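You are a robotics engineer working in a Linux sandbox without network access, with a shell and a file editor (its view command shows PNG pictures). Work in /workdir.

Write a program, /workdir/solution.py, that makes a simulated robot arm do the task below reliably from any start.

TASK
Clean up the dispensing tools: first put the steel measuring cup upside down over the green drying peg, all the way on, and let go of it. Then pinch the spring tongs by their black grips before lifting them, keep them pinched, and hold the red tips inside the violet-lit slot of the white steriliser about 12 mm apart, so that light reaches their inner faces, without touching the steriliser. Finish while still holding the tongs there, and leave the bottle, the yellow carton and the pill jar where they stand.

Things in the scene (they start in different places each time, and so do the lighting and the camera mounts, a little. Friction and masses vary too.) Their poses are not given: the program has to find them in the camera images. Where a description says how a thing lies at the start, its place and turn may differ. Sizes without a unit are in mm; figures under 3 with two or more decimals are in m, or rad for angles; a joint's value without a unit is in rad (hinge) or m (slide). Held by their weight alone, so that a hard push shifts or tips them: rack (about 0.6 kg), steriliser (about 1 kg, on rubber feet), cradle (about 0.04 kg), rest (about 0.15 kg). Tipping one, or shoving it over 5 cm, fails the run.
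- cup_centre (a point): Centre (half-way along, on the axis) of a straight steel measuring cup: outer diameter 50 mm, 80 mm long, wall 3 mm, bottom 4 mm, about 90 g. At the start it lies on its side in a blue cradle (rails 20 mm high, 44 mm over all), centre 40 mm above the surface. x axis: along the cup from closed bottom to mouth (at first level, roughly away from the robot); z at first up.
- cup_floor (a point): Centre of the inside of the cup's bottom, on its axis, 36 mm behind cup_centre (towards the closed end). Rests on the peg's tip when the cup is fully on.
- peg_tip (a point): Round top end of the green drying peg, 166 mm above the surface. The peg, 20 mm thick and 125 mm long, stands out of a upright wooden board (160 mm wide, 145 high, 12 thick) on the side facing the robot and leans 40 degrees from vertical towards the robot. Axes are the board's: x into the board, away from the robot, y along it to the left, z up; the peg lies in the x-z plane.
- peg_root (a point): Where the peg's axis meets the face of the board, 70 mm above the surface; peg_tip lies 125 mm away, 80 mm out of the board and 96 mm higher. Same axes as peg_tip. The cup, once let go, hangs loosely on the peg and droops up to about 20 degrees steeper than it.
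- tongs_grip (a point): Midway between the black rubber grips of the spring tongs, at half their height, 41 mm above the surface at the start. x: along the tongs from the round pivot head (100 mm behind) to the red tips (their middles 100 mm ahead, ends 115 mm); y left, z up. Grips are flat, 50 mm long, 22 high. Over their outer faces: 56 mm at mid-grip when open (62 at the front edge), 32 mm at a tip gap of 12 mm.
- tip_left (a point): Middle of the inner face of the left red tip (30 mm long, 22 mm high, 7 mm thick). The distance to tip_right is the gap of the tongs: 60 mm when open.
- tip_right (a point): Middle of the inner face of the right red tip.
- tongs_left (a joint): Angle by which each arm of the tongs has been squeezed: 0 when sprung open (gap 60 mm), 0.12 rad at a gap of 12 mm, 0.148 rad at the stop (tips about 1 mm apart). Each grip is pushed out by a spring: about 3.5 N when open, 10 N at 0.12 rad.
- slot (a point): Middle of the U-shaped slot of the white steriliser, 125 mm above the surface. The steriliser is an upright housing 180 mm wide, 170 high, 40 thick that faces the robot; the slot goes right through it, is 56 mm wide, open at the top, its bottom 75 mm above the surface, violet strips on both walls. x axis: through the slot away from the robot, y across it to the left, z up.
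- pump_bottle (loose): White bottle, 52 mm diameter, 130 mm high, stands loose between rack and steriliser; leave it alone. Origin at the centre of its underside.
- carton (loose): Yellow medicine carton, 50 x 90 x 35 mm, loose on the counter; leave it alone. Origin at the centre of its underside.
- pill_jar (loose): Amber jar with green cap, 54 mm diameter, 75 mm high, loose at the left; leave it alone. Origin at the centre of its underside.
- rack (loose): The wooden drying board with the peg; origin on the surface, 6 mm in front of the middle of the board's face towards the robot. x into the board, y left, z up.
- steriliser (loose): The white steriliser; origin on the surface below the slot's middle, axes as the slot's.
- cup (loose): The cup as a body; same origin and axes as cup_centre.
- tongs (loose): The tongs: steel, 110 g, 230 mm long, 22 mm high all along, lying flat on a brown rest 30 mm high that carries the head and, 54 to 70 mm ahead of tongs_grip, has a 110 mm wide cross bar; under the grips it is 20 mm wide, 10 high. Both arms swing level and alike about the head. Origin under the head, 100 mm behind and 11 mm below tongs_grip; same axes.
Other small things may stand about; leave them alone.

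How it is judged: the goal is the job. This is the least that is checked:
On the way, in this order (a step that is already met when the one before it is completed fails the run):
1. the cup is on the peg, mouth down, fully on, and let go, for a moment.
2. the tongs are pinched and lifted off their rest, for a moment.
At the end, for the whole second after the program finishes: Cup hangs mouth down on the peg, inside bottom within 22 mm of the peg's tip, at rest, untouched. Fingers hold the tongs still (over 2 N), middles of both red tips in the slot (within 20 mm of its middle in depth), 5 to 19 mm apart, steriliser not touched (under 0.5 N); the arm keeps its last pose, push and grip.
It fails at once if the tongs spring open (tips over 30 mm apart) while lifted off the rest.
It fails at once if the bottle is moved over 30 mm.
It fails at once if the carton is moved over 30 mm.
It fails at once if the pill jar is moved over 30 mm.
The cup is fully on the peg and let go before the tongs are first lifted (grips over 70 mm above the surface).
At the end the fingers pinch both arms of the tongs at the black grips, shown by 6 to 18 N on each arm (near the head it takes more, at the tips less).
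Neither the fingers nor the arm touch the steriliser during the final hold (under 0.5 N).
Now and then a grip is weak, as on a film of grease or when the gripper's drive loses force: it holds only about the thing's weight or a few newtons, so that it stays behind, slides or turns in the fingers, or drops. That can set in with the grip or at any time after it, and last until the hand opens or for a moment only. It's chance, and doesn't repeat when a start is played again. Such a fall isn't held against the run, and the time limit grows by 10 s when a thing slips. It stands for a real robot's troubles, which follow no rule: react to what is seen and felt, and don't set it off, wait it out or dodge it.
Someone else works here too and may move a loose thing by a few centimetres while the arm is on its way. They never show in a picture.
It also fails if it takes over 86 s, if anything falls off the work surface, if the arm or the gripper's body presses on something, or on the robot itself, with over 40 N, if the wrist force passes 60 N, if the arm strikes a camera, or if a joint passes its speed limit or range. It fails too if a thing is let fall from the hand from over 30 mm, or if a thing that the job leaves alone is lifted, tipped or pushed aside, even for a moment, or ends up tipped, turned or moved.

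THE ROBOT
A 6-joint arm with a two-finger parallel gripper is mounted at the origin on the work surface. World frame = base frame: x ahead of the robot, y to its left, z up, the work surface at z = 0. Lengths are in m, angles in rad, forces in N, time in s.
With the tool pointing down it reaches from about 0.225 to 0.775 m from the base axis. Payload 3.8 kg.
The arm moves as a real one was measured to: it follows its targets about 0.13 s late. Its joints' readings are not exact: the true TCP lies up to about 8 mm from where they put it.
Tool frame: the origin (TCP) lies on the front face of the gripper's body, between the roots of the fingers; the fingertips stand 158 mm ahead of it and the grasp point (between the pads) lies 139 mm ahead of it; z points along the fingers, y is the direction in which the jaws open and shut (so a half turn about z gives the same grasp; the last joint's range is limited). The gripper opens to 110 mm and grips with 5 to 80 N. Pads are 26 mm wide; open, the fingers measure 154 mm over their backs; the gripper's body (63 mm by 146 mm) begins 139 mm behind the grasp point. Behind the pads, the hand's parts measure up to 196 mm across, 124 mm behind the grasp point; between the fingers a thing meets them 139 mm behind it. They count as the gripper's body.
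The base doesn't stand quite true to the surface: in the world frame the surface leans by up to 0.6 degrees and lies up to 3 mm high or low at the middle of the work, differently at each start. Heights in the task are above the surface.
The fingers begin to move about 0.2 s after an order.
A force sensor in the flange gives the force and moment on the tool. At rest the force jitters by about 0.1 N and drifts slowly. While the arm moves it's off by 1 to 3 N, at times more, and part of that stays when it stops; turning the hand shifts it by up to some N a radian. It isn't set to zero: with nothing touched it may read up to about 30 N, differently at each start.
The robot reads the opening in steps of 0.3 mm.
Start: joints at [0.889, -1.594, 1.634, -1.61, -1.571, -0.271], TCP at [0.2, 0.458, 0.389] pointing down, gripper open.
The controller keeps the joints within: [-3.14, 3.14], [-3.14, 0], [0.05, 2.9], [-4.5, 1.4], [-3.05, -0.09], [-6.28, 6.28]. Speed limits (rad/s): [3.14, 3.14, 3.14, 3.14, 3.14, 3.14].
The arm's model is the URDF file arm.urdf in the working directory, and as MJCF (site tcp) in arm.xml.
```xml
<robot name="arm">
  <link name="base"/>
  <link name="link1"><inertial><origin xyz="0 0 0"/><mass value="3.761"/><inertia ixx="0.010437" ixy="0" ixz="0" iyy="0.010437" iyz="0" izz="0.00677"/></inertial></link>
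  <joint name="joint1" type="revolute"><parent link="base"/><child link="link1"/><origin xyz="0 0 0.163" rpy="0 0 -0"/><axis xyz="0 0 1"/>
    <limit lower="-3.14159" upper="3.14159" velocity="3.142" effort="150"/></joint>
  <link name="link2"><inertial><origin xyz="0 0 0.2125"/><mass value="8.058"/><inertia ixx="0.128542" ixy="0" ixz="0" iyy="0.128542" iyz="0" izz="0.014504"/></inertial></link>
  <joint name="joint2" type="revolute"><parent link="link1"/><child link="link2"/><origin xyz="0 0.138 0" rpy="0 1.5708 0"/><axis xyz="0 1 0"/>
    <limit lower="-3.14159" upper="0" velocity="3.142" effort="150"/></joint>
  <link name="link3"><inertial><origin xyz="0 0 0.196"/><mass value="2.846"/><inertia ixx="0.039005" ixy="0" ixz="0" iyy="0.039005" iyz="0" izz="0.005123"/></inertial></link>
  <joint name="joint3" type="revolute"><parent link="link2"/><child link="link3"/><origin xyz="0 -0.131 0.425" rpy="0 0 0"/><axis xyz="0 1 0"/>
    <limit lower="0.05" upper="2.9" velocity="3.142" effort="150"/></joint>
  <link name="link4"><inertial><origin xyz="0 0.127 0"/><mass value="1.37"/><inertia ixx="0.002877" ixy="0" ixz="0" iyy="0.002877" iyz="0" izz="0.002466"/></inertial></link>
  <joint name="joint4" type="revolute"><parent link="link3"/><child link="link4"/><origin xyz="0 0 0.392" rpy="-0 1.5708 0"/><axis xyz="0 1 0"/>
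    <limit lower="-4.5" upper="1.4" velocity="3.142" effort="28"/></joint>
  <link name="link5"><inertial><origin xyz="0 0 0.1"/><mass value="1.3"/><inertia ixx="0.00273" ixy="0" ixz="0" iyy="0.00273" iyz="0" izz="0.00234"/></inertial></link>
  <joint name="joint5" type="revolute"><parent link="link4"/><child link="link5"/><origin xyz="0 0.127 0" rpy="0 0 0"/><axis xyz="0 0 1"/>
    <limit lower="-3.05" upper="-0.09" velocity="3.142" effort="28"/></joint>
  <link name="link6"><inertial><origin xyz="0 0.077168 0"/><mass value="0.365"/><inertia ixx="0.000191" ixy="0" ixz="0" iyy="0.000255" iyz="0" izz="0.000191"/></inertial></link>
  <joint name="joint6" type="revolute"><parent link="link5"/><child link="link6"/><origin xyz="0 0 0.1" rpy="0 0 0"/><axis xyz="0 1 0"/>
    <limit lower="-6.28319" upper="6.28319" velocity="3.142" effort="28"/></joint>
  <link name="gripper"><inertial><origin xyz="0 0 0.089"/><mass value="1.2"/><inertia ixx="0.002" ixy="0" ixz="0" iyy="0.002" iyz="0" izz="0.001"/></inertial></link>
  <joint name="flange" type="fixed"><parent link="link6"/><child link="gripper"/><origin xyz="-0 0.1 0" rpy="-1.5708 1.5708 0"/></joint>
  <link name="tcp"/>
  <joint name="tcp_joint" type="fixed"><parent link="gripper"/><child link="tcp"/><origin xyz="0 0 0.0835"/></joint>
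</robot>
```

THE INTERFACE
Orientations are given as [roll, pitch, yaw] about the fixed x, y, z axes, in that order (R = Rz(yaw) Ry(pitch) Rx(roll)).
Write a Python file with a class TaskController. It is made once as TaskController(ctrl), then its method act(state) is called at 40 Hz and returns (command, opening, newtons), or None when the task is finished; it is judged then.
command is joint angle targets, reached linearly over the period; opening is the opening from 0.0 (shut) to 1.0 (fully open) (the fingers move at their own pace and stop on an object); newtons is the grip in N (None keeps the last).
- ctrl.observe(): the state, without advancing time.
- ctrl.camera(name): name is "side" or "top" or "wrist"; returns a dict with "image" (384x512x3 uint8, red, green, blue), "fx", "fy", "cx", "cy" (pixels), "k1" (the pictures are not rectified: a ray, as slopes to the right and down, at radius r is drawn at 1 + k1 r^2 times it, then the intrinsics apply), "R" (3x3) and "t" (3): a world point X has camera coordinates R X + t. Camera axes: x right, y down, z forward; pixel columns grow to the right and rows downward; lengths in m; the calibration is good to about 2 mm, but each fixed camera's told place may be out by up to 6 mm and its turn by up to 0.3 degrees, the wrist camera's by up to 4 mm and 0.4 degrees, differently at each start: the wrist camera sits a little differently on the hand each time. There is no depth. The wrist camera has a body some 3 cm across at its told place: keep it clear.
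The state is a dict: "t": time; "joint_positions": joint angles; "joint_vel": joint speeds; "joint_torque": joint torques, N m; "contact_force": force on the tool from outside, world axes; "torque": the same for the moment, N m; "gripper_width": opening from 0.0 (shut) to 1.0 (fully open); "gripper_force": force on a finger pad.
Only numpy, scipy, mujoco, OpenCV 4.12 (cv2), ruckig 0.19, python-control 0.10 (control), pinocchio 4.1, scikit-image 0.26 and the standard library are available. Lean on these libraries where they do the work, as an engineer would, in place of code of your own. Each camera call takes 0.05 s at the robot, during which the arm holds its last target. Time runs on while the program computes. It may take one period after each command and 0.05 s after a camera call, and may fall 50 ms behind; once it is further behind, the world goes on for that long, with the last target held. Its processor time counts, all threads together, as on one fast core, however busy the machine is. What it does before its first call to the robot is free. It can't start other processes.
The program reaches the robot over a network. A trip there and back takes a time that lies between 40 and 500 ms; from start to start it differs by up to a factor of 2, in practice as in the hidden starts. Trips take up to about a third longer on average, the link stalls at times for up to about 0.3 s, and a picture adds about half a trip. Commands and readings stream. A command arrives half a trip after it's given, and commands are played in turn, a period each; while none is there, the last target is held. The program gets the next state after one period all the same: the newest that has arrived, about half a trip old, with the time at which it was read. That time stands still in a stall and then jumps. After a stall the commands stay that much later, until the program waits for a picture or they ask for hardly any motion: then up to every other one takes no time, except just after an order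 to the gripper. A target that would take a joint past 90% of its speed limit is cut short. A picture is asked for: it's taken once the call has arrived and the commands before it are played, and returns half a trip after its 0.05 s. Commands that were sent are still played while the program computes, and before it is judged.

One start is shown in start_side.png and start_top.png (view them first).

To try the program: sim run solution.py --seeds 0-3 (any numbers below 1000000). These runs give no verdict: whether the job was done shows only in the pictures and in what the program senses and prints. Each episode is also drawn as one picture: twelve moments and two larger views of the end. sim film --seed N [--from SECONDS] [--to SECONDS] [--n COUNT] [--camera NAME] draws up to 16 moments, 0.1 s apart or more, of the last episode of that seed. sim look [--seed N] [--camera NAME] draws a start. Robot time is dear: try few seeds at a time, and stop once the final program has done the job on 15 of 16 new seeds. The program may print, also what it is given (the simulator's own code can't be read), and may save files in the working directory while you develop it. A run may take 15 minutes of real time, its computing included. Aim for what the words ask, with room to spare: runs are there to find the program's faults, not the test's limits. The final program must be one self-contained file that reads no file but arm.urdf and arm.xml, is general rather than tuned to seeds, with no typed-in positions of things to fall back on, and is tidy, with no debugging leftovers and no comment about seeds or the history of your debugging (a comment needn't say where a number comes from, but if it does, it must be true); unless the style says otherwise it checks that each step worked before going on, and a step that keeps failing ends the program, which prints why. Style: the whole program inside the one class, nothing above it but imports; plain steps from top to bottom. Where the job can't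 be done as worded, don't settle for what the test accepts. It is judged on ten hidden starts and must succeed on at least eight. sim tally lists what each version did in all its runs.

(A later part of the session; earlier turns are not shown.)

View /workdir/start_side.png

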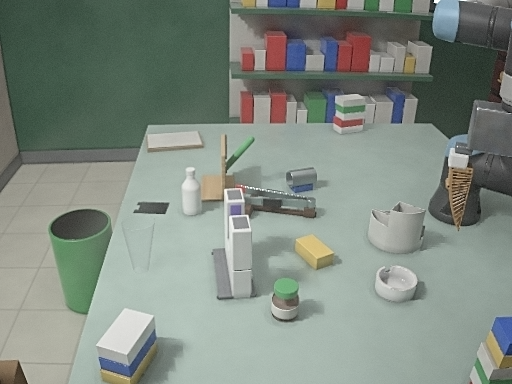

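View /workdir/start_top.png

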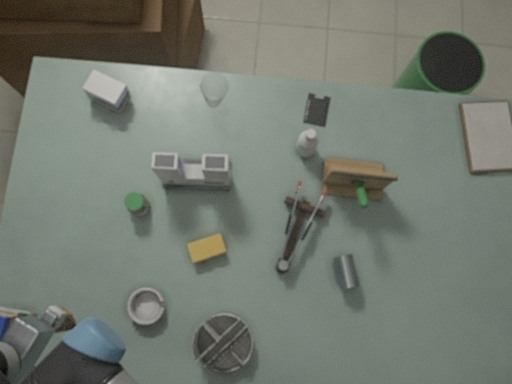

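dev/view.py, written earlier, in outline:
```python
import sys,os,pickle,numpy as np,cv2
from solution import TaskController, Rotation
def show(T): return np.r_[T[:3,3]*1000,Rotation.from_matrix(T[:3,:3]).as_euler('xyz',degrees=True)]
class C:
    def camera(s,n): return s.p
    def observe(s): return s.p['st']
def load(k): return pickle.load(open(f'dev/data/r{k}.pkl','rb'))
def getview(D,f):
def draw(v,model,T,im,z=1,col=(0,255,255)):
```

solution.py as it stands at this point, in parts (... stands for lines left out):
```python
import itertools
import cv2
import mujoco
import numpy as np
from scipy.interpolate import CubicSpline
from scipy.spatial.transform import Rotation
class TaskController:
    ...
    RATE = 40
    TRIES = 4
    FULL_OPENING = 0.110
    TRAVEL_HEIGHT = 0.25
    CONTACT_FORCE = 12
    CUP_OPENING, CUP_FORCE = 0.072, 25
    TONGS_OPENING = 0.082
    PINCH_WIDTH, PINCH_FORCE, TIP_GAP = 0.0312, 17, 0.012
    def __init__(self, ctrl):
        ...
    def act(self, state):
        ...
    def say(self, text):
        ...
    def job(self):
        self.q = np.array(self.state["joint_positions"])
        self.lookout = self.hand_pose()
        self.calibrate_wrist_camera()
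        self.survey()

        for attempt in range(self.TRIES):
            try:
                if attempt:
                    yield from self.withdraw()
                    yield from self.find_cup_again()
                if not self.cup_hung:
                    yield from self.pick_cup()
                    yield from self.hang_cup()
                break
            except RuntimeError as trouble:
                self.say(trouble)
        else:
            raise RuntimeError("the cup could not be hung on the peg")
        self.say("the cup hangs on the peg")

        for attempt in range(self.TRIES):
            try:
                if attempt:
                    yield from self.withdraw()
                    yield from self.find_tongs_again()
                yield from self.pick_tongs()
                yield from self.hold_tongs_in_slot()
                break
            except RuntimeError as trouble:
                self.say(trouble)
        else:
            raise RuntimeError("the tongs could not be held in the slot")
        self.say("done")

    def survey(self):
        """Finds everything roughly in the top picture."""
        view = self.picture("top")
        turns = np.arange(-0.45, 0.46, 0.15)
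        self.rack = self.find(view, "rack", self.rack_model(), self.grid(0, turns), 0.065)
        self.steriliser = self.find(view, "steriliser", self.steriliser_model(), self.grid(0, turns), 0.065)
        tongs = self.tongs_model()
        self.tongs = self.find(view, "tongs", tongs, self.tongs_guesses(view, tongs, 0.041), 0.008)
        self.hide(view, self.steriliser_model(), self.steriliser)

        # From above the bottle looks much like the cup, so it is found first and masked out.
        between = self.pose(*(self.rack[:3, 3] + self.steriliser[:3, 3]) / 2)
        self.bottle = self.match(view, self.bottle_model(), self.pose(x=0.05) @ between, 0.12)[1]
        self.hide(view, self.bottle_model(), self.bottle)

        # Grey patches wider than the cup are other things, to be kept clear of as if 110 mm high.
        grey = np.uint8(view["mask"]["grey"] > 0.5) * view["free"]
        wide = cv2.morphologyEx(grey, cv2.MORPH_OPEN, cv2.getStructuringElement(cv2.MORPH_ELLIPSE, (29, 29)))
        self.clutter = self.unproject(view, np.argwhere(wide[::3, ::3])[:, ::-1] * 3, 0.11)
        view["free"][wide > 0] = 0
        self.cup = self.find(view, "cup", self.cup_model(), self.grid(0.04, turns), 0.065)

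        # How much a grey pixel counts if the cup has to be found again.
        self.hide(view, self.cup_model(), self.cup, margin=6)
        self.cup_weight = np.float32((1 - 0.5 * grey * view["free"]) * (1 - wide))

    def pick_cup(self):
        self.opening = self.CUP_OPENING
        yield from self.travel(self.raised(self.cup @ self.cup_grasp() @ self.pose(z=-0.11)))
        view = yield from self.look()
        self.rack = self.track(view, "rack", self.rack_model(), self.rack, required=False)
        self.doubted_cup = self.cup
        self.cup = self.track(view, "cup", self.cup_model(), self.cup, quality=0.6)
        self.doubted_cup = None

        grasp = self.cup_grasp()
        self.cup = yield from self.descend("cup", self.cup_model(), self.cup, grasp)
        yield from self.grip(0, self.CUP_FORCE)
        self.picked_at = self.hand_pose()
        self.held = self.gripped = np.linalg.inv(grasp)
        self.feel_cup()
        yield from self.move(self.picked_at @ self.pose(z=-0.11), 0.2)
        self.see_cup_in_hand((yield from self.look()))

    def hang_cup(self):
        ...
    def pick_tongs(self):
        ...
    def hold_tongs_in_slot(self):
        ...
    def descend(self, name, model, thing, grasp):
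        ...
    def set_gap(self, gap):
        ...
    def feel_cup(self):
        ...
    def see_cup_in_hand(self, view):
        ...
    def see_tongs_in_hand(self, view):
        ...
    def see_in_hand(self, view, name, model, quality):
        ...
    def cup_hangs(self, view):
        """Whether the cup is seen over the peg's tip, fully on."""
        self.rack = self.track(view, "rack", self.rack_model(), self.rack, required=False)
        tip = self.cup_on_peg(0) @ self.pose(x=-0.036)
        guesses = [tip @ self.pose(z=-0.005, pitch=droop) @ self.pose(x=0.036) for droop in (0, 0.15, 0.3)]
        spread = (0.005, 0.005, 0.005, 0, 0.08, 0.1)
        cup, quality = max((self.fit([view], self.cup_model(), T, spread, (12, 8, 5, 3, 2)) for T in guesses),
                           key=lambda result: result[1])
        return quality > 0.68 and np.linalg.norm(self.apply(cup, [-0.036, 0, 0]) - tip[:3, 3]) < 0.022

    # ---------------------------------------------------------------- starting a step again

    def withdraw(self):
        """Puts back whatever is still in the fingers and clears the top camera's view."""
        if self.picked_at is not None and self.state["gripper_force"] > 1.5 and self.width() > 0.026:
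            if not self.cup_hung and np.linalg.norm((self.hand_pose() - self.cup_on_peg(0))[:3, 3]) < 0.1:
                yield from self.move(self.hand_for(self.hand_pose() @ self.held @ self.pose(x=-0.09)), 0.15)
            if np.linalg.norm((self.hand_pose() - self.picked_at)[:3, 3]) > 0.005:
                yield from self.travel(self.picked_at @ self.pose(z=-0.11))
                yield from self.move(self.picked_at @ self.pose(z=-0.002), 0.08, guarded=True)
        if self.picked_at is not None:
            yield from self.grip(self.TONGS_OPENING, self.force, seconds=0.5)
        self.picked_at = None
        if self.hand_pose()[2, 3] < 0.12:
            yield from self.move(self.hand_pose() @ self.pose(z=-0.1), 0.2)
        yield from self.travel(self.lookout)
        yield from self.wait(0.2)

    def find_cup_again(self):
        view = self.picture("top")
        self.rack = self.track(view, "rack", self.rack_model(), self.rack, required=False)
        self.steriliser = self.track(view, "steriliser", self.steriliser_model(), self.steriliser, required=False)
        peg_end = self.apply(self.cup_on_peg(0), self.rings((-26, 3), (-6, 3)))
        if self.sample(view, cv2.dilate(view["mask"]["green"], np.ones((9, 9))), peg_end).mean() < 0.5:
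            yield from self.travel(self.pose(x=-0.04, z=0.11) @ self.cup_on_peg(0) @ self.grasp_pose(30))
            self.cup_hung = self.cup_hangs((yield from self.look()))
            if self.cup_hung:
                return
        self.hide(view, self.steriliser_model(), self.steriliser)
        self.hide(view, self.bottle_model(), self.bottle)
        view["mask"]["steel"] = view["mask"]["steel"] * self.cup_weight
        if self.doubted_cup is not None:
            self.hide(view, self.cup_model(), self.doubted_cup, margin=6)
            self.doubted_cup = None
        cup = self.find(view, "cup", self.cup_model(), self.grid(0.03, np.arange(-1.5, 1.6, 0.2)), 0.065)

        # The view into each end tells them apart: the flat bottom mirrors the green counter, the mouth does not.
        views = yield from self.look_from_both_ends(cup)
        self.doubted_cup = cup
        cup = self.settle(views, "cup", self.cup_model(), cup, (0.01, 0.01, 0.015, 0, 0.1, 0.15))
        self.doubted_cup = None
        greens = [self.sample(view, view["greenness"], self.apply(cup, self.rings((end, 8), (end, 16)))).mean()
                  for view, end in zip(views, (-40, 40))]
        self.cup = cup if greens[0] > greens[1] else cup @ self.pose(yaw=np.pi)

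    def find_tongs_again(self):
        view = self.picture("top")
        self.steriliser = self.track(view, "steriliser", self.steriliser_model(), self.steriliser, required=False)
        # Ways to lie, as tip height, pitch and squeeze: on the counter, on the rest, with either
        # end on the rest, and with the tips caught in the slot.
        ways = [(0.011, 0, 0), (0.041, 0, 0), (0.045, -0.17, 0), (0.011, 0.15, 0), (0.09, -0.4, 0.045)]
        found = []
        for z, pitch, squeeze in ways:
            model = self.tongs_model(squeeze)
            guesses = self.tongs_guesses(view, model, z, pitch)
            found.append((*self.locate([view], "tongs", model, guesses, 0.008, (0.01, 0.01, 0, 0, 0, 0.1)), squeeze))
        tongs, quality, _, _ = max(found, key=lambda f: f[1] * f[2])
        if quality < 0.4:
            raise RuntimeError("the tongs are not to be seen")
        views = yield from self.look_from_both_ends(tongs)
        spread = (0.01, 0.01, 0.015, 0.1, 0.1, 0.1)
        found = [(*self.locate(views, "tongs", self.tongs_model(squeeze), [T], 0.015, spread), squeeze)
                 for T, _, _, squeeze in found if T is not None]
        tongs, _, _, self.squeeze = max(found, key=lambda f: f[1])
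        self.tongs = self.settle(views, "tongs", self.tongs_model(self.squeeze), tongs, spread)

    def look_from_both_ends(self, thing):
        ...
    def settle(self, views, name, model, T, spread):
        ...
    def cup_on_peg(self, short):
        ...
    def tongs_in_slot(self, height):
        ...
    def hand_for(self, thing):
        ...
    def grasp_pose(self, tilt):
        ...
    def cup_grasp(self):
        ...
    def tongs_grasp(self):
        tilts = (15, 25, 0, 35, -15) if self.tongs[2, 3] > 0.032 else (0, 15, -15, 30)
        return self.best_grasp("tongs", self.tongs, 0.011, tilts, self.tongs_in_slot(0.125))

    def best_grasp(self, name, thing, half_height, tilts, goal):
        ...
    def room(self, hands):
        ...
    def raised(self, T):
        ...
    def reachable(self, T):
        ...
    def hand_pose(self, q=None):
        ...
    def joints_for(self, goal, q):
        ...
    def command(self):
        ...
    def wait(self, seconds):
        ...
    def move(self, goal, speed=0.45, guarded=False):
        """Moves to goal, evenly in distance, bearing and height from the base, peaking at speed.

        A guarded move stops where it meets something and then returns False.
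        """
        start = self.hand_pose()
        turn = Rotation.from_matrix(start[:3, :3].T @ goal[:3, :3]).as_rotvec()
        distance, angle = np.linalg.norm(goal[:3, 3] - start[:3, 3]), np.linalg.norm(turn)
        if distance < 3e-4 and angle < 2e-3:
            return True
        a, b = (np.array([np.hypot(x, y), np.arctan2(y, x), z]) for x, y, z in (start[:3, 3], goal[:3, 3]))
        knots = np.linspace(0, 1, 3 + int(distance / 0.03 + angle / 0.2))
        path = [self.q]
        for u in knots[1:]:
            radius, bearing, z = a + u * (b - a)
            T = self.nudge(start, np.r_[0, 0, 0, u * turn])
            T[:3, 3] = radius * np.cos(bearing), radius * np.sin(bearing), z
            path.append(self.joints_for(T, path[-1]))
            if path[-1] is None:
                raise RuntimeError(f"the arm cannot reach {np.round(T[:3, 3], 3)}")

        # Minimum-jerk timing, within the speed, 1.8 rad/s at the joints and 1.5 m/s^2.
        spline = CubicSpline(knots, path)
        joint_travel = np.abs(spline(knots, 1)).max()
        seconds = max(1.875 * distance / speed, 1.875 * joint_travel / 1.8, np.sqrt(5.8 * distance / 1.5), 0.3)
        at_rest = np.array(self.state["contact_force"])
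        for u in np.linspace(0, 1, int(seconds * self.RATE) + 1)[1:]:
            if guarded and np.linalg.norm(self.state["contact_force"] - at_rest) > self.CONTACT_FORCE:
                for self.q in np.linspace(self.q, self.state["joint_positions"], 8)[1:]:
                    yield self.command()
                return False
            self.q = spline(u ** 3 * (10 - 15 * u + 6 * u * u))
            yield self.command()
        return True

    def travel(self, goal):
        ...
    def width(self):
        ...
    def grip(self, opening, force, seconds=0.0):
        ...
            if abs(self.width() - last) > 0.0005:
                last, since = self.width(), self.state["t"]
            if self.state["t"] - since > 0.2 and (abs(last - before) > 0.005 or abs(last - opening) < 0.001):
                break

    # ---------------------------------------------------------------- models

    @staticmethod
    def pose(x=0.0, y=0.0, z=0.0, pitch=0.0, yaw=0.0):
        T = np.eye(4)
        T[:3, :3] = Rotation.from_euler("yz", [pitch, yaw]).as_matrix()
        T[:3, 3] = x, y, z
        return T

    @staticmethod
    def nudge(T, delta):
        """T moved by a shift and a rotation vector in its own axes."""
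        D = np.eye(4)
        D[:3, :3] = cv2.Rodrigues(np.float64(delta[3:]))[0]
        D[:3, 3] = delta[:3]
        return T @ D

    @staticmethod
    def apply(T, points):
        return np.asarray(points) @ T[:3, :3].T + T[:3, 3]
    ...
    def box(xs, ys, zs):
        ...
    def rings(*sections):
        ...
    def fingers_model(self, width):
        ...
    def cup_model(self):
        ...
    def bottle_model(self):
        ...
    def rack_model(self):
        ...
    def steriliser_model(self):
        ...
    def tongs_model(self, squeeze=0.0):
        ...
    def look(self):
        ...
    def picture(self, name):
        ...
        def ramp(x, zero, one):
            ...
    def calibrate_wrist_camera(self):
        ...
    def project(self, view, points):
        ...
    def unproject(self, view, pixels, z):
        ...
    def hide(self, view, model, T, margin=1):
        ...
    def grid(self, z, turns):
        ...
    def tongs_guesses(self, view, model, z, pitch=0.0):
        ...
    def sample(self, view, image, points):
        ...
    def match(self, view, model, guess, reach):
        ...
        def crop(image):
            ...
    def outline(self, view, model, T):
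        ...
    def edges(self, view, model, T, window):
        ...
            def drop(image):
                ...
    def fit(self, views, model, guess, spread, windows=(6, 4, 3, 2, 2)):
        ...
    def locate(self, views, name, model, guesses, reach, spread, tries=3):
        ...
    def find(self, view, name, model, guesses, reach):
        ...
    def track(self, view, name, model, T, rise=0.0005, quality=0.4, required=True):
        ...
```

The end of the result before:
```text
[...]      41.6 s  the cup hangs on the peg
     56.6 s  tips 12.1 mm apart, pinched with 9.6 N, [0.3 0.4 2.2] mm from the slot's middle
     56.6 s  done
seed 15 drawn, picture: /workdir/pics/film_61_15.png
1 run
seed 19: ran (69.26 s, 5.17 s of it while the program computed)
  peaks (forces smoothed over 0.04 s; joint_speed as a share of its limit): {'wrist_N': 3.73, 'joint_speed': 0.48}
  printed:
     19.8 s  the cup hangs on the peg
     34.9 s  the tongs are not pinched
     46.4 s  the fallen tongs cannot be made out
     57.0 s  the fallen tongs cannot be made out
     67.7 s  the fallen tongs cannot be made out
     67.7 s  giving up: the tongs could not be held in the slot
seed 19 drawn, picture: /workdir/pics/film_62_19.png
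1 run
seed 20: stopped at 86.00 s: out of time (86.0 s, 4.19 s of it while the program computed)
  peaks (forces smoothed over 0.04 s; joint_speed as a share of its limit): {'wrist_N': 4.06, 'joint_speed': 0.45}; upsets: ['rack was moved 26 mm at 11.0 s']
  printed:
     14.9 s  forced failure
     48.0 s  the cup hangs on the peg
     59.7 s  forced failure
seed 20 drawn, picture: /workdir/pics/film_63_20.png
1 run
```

```bash
cd /workdir; python dev/view.py 19 14 15 16 17 18 19| grep -v "in hand" | sed -n 22,50p
```

View /tmp/a.png

View /workdir/pics/film_63_20.png

```text
14 t31.0 w31.3 F9.6 tongs held hand [-0.1  0.   0.5  0.   0.7 -0. ] q0.79 s0.00 cpu0.00
14 t31.0 w31.3 F9.6 steriliser [610.4 225.8   3.6   0.    0.    0.6] q0.68 s0.52 cpu0.08
15 t32.1 w31.3 F9.6 tongs held hand [-0.  -0.2  0.5 -0.   0.2  0. ] q0.78 s0.00 cpu0.00
15 t32.1 w31.3 F9.6 steriliser [610.2 225.9   4.2   0.    0.    0.7] q0.66 s0.62 cpu0.08
16 t33.6 w31.3 F9.6 tongs held hand [-0.   0.  -0.2  0.  -0.4  0. ] q0.77 s0.00 cpu0.00
16 t33.6 w31.3 F9.6 steriliser [609.7 225.9   4.5   0.    0.    0.8] q0.66 s0.63 cpu0.09
18 t39.0 w82.0 F0.0 steriliser [608.7 233.1   4.5   0.    0.    0.6] q0.86 s0.73 cpu0.08
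18 t39.0 w82.0 F0.0 tongs [553.3 241.   11.    0.    0.    2.1] q0.39 s0.19 cpu0.11
18 t39.0 w82.0 F0.0 tongs [540.2 245.8  41.    0.    0.   -3.8] q0.30 s0.20 cpu0.07
18 t39.0 w82.0 F0.0 tongs [ 675.8  -69.8   28.7    0.6   -9.7 -124.9] q0.25 s0.19 cpu0.07
18 t39.0 w82.0 F0.0 tongs [559.9 242.   24.6  -0.1   8.6   1.9] q0.25 s0.21 cpu0.07
18 t39.0 w82.0 F0.0 tongs [541.4 239.6  52.3   0.5 -22.9   0.8] q0.53 s0.37 cpu0.06
20 t46.4 w110.0 F0.0 tongs [575.  231.3  22.4  -0.9   0.1   1.4] q0.26 s0.21 cpu0.03
20 t46.4 w110.0 F0.0 tongs [558.8 233.7  31.9   0.4  -2.8  -0.4] q0.17 s0.09 cpu0.03
20 t46.4 w110.0 F0.0 tongs [ 698.5  -87.6   24.     0.7   -7.1 -125.9] q0.04 s0.09 cpu0.03
20 t46.4 w110.0 F0.0 tongs [581.1 230.9  23.9  -0.2   6.8   0.4] q0.28 s0.17 cpu0.03
20 t46.4 w110.0 F0.0 tongs [554.7 229.2  52.6   1.3 -20.5  -0.4] q0.21 s0.28 cpu0.03
20 t46.4 w110.0 F0.0 tongs [581.6 230.9  24.1  -0.6   6.6   0.4] q0.28 s0.20 cpu0.18
21 t49.6 w110.0 F0.0 steriliser [608.7 233.    4.4   0.    0.    0.5] q0.80 s0.73 cpu0.05
21 t49.6 w110.0 F0.0 tongs [550.1 249.7  11.    0.    0.   33.3] q0.27 s0.17 cpu0.08
21 t49.6 w110.0 F0.0 tongs [539.5 246.4  41.    0.    0.   -4.2] q0.32 s0.20 cpu0.08
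21 t49.6 w110.0 F0.0 tongs [ 675.6  -69.5   28.7    0.4   -9.7 -125.3] q0.26 s0.19 cpu0.07
21 t49.6 w110.0 F0.0 tongs [552.8 240.   25.4  -0.2   8.6   2.1] q0.37 s0.21 cpu0.08
21 t49.6 w110.0 F0.0 tongs [541.9 239.8  51.8   1.  -22.9   0.8] q0.52 s0.35 cpu0.07
23 t57.0 w110.0 F0.0 tongs [564.9 237.1   8.4   1.7  -1.1  27. ] q0.15 s0.05 cpu0.03
23 t57.0 w110.0 F0.0 tongs [556.4 234.5  37.5   0.5  -2.2  -1.2] q0.18 s0.08 cpu0.03
23 t57.0 w110.0 F0.0 tongs [ 681.7  -90.5   38.2    2.4   -6.7 -123.9] q0.12 s0.08 cpu0.03
23 t57.0 w110.0 F0.0 tongs [568.5 231.5  33.3  -0.4   6.    3. ] q0.21 s0.17 cpu0.03
23 t57.0 w110.0 F0.0 tongs [557.1 229.6  46.8   1.9 -22.4  -1. ] q0.22 s0.28 cpu0.03
```

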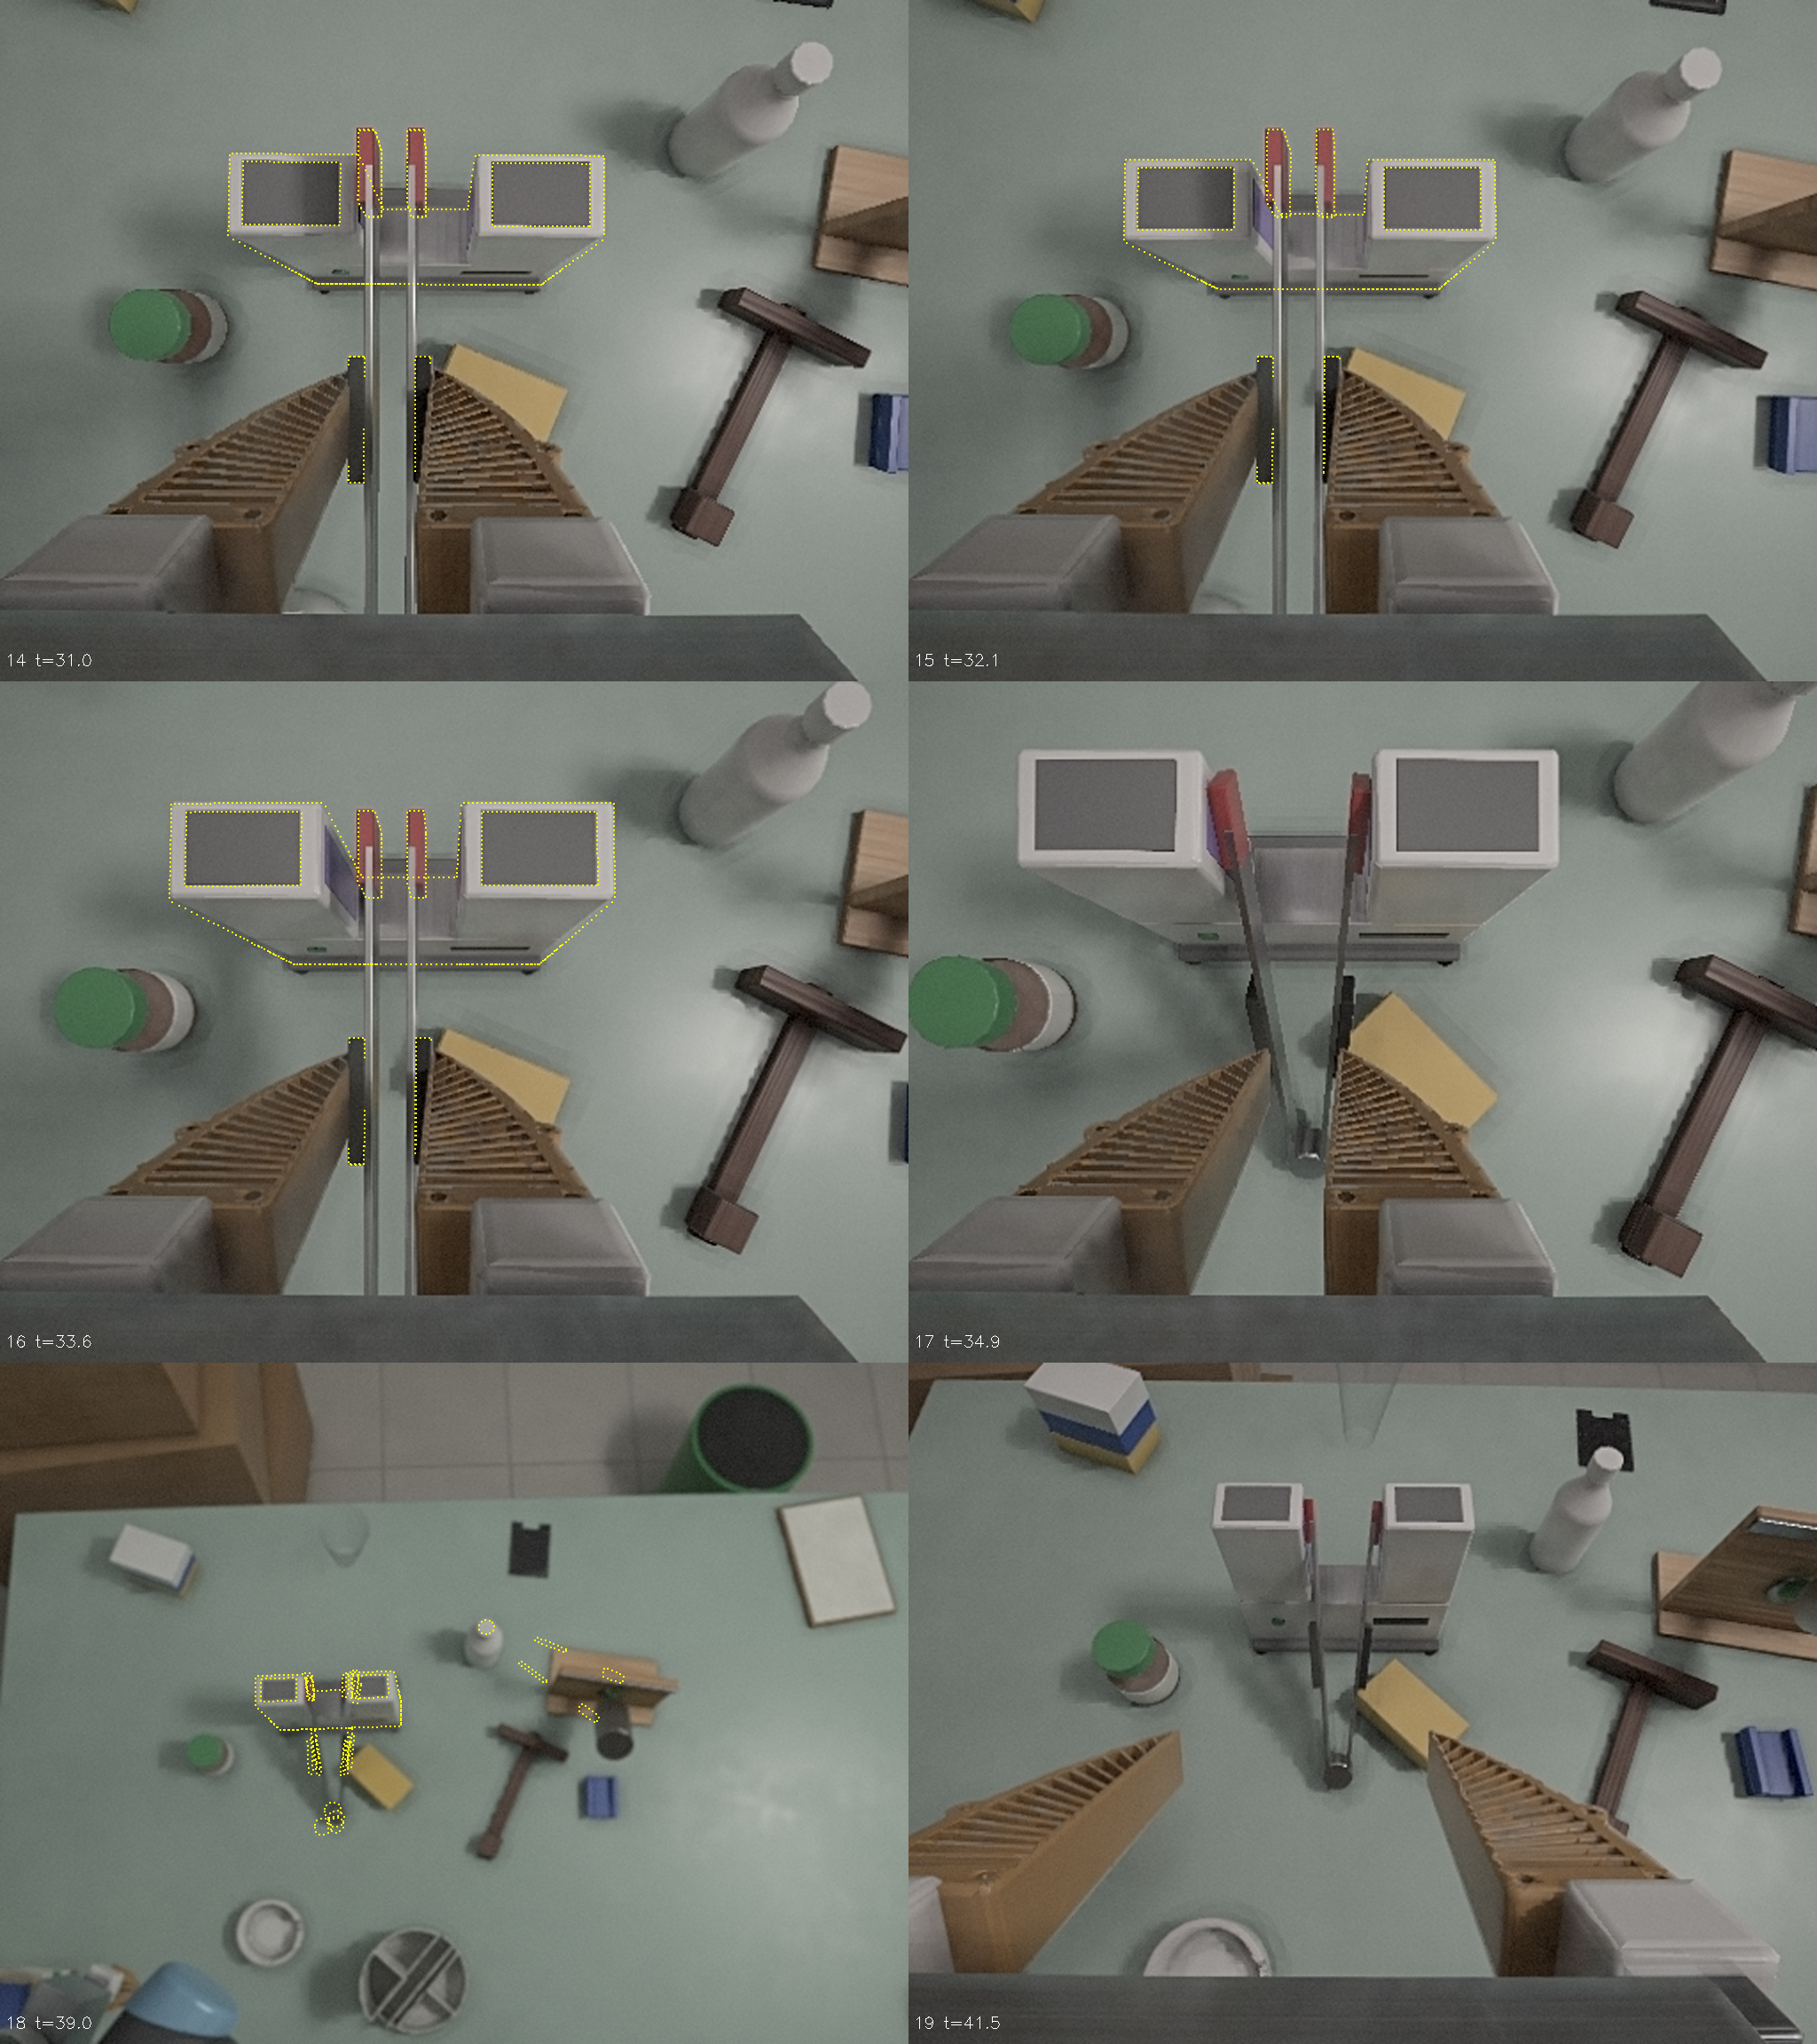

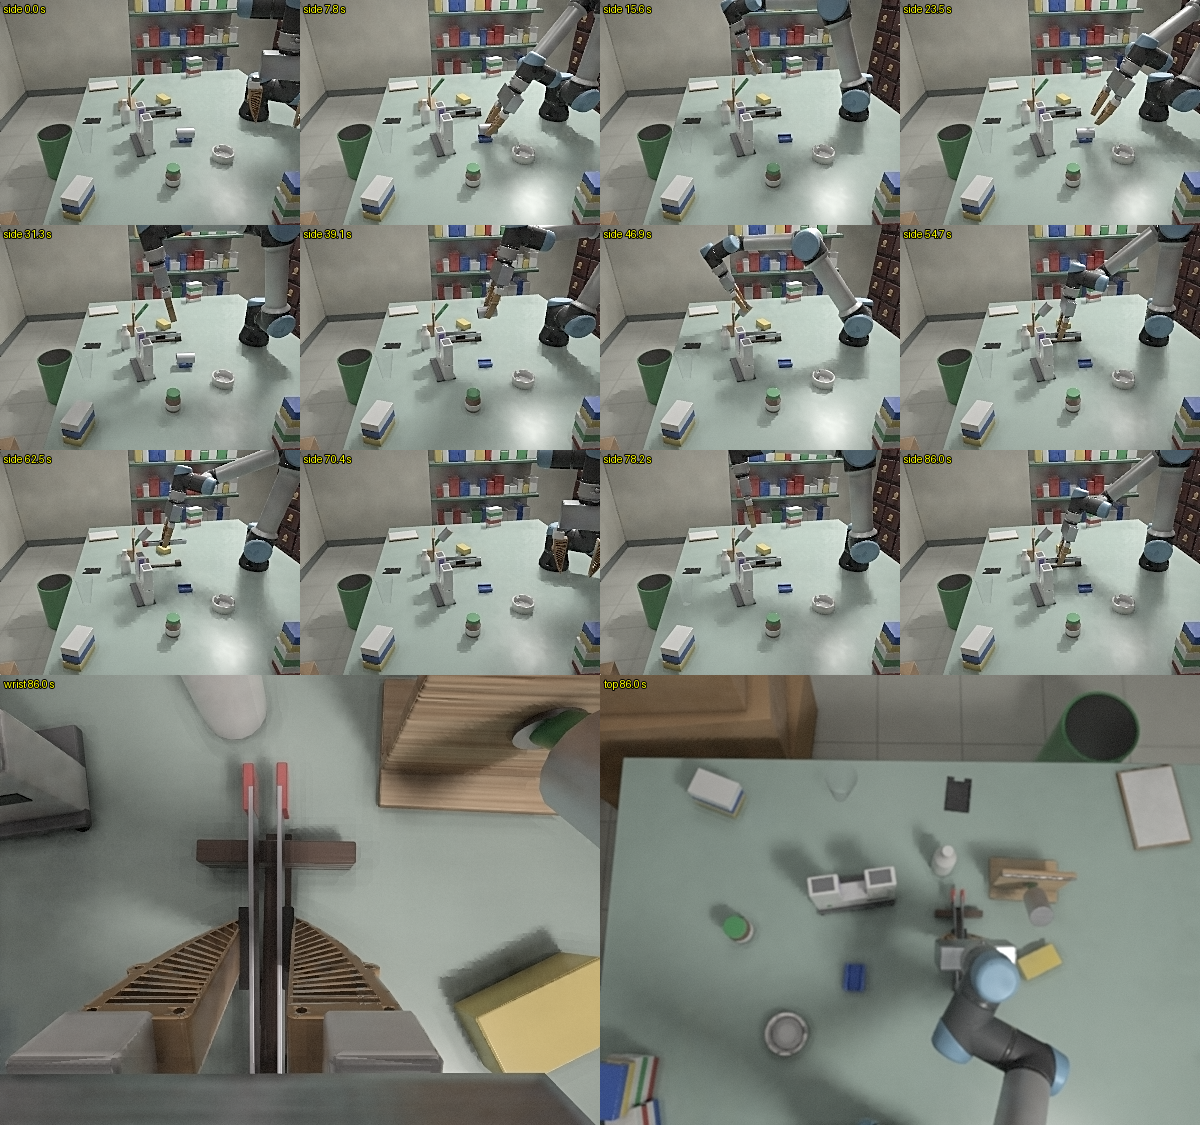

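```bash
cd /workdir; python - <<'E'
s=open('solution.py').read()
def rep(a,b):
    global s
    assert a in s,a
    s=s.replace(a,b)
rep('''                if attempt:
                    yield from self.withdraw()
                    yield from self.find_cup_again()''','''                if attempt and not (yield from self.put_back()):
                    yield from self.find_cup_again()''')
rep('''                if attempt:
                    yield from self.withdraw()
                    yield from self.find_tongs_again()''','''                if attempt and not (yield from self.put_back()):
                    yield from self.find_tongs_again()''')
a=s.index('    def withdraw'); b=s.index('        self.rack = self.track(view, "rack", self.rack_model(), self.rack, required=False)\n        self.steriliser')
s=s[:a]+'''    def put_back(self):
        """Empties the hand; returns whether a thing was still in it and now lies where it was taken."""
        holding = self.picked_at is not None and self.state["gripper_force"] > 1.5 and self.width() > 0.026
        if holding and not self.cup_hung and self.distance(self.hand_pose(), self.cup_on_peg(0)) < 0.1:
            yield from self.move(self.hand_for(self.hand_pose() @ self.held @ self.pose(x=-0.09)), 0.15)
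        if holding and self.distance(self.hand_pose(), self.picked_at) > 0.005:
            yield from self.travel(self.picked_at @ self.pose(z=-0.11))
            yield from self.move(self.picked_at @ self.pose(z=-0.002), 0.08, guarded=True)
        if self.picked_at is not None:
            yield from self.grip(self.TONGS_OPENING if self.cup_hung else self.CUP_OPENING, self.force, seconds=0.5)
            self.picked_at = None
        if self.hand_pose()[2, 3] < 0.12:
            yield from self.move(self.hand_pose() @ self.pose(z=-0.1), 0.2)
        return holding

    def look_from_top(self):
        """A top picture with the arm out of the way."""
        yield from self.travel(self.lookout)
        yield from self.wait(0.2)
        view = self.picture("top")
        self.rack = self.track(view, "rack", self.rack_model(), self.rack, required=False)
        self.steriliser = self.track(view, "steriliser", self.steriliser_model(), self.steriliser, required=False)
        return view

    def find_cup_again(self):
        view = yield from self.look_from_top()
'''+s[s.index('        peg_end = '):]
rep('''        view = self.picture("top")
        self.steriliser = self.track(view, "steriliser", self.steriliser_model(), self.steriliser, required=False)
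        # Ways''','''        view = yield from self.look_from_top()
        # Ways''')
rep('''and with the tips caught in the slot.
        ways = [(0.011, 0, 0), (0.041, 0, 0), (0.045, -0.17, 0), (0.011, 0.15, 0), (0.09, -0.4, 0.045)]
''','''and with the head down and the tips wedged in the slot.
        ways = [(0.011, 0, 0), (0.041, 0, 0), (0.045, -0.17, 0), (0.011, 0.15, 0)]
        ways += [(z, -np.arcsin((z - 0.014) / 0.2), 0.05) for z in (0.09, 0.11, 0.13, 0.15, 0.165)]
''')
rep('''        tilts = (15, 25, 0, 35, -15) if self.tongs[2, 3] > 0.032 else (0, 15, -15, 30)
''','''        """Prefers the hand to lean back a little, or to stand upright for tongs on the bare counter."""
        preferred = (15 if self.tongs[2, 3] > 0.032 else 0) - np.degrees(np.arcsin(self.tongs[2, 0]))
        tilts = sorted((15, 25, 0, -15), key=lambda tilt: abs(tilt - preferred))
''')
rep('''    @staticmethod
    def box(''','''    @staticmethod
    def distance(A, B):
        return np.linalg.norm(A[:3, 3] - B[:3, 3])

    @staticmethod
    def box(''')
rep('distance, angle = np.linalg.norm(goal[:3, 3] - start[:3, 3]), ','distance, angle = self.distance(start, goal), ')
open('solution.py','w').write(s)
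E
cat > dev/t11.py <<'E'
from view import *
for k in (19,18,17):
    D=load(k); it=[i for i,p in enumerate(D['pics']) if p['name']=='top'][1]
    c.p=D['pics'][0]; s.state=c.p['st']; s.q=c.p['q']; s.calibrate_wrist_camera(); c.p=D['pics'][1]; s.survey()
    def top():
        c.p=D['pics'][it]; return s.picture('top'); yield
    def both(T):
        print('top',show(T)); V=[]
        for i in (1,2):
            c.p=D['pics'][it+i]; V.append((yield from s.look()))
        return V
    s.look_from_top=top; s.look_from_both_ends=both
    L=TaskController.locate
    def spy(*a,**k):
        r=L(s,*a,**k); print('  ',len(a[0]),show(r[0]),'%.2f %.2f'%r[1:]); return r
    s.locate=spy
    try: list(s.find_tongs_again()); print(k,show(s.tongs),s.squeeze,show(s.tongs_grasp()))
    except RuntimeError as e: print(e)
    del s.locate
E
python dev/t11.py
```

```text
   1 [553.3 241.   11.    0.    0.    2.1] 0.39 0.19
   1 [540.2 245.8  41.    0.    0.   -3.8] 0.30 0.20
   1 [ 675.8  -69.8   28.7    0.6   -9.7 -124.9] 0.25 0.19
   1 [559.9 242.   24.6  -0.1   8.6   1.9] 0.25 0.21
   1 [536.4 239.2  52.6  -0.1 -22.3   1.2] 0.50 0.38
   1 [540.5 238.2  63.7   0.1 -28.7   0.8] 0.54 0.38
   1 [543.6 237.2  73.7   1.1 -35.4  -0.8] 0.55 0.42
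   1 [543.  236.   83.9   1.1 -42.8  -2.9] 0.57 0.43
   1 [542.5 234.8  90.4   0.3 -49.   -3.9] 0.54 0.42
top [543.  236.   83.9   1.1 -42.8  -2.9]
   2 [575.  231.3  22.4  -0.9   0.1   1.4] 0.26 0.21
   2 [558.8 233.7  31.9   0.4  -2.8  -0.4] 0.17 0.09
   2 [ 698.5  -87.6   24.     0.7   -7.1 -125.9] 0.04 0.09
   2 [581.1 230.9  23.9  -0.2   6.8   0.4] 0.28 0.17
   2 [546.1 228.9  77.5   0.9 -31.   -0.3] 0.38 0.23
   2 [542.1 228.6  87.4   2.1 -38.3  -1.6] 0.63 0.33
   2 [542.1 228.6  87.5   1.9 -38.4  -1.6] 0.63 0.43
   2 [542.5 228.4  87.7   0.4 -42.2  -1.8] 0.66 0.46
   2 [542.8 228.1  88.4  -1.  -43.   -1.6] 0.65 0.46
   2 [542.5 228.4  87.6   0.5 -42.1  -1.7] 0.66 0.47
19 [542.5 228.4  87.6   0.5 -42.1  -1.7] 0.05 [  0.   0.   0. 180.   0. 180.]
   1 [399.9 189.3  11.    0.    0.  -12.2] 0.85 0.49
   1 [400.4 186.1  41.    0.    0.  -12. ] 0.89 0.52
   1 [400.  187.5  28.7  -0.1  -9.7 -13. ] 0.88 0.51
   1 [398.4 188.   25.8  -0.1   8.6 -11.2] 0.82 0.47
   1 [584.3 166.2  52.6   0.3 -22.3 176.8] 0.25 0.28
   1 [588.7 164.9  61.1   1.  -28.7 177.8] 0.23 0.25
   1 [410.5 177.9  70.9  -0.9 -35.4  -7.7] 0.39 0.19
   1 [408.5 176.8  80.7  -0.2 -42.8  -8.9] 0.40 0.22
   1 [413.7 181.8  86.1   3.8 -48.9 -14.3] 0.38 0.21
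top [400.4 186.1  41.    0.    0.  -12. ]
   2 [402.9 184.7  33.8  -1.7 -12.5 -13.8] 0.61 0.44
   2 [400.2 185.2  43.8  -0.3 -10.1 -13.7] 0.60 0.48
   2 [403.5 184.7  36.5  -0.7 -16.  -14. ] 0.64 0.59
   2 [398.2 186.4  39.7   2.   -2.6 -13.1] 0.53 0.43
   2 [563.9 155.1  55.   -1.6 -26.2 176.9] 0.11 0.12
   2 [565.3 155.6  57.8   2.6 -28.9 177.7] 0.09 0.10
   2 [391.9 190.1  69.8   4.6 -37.1 -12.9] 0.31 0.19
   2 [388.8 189.7  80.7   4.7 -42.8 -13.2] 0.31 0.15
   2 [408.6 178.7  75.7   7.3 -45.8 -15.9] 0.25 0.10
   2 [402.7 184.8  39.5  -0.5 -17.5 -13.9] 0.64 0.73
18 [402.7 184.8  39.5  -0.5 -17.5 -13.9] 0 [  0.   0.   0. 180.   0. 180.]
   1 [497.4 -29.9  11.    0.    0.   -7.8] 0.76 0.61
   1 [494.7 -26.8  41.    0.    0.   -7.9] 0.89 0.64
   1 [496.2 -28.1  28.9  -0.1  -9.7  -7.3] 0.89 0.63
   1 [493.6 -28.   25.4  -0.    8.6  -8.2] 0.70 0.58
   1 [490.2   2.8  52.1  -0.3 -22.3  11.1] 0.31 0.46
   1 [486.3   3.8  62.6   0.7 -28.7  12.1] 0.26 0.43
   1 [483.7 -25.7  74.1  -3.  -35.3  -6.4] 0.32 0.30
   1 [502.7  -7.3  84.3  -2.  -42.8  24.6] 0.28 0.20
   1 [574.7 -54.   93.5  -0.3 -49.  122.9] 0.25 0.15
top [494.7 -26.8  41.    0.    0.   -7.9]
   2 [507.7 -39.7  25.5   1.  -11.8  -7.3] 0.68 0.59
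   2 [503.  -38.7  40.7   2.4  -3.7  -7.6] 0.73 0.70
   2 [504.6 -38.6  36.8   4.1  -7.8  -7.8] 0.74 0.76
   2 [502.4 -38.6  41.6   2.8  -2.4  -7.5] 0.73 0.50
   2 [504.5 -11.8  54.1   1.8 -20.8   8.8] 0.17 0.27
   2 [496.5  -9.7  73.6  -1.4 -34.1  11.2] 0.11 0.20
   2 [492.7 -37.1  70.1  -5.1 -36.7  -7.3] 0.29 0.29
   2 [484.1   3.8  78.1  -1.7 -41.5  22.9] 0.13 0.22
   2 [553.7 -65.7  92.9   1.4 -49.9 120.4] 0.12 0.10
   2 [503.4 -38.4  41.1   4.6  -4.9  -7.7] 0.72 0.74
17 [503.4 -38.4  41.1   4.6  -4.9  -7.7] 0 [  0.   0.   0. 180.  15. 180.]
```

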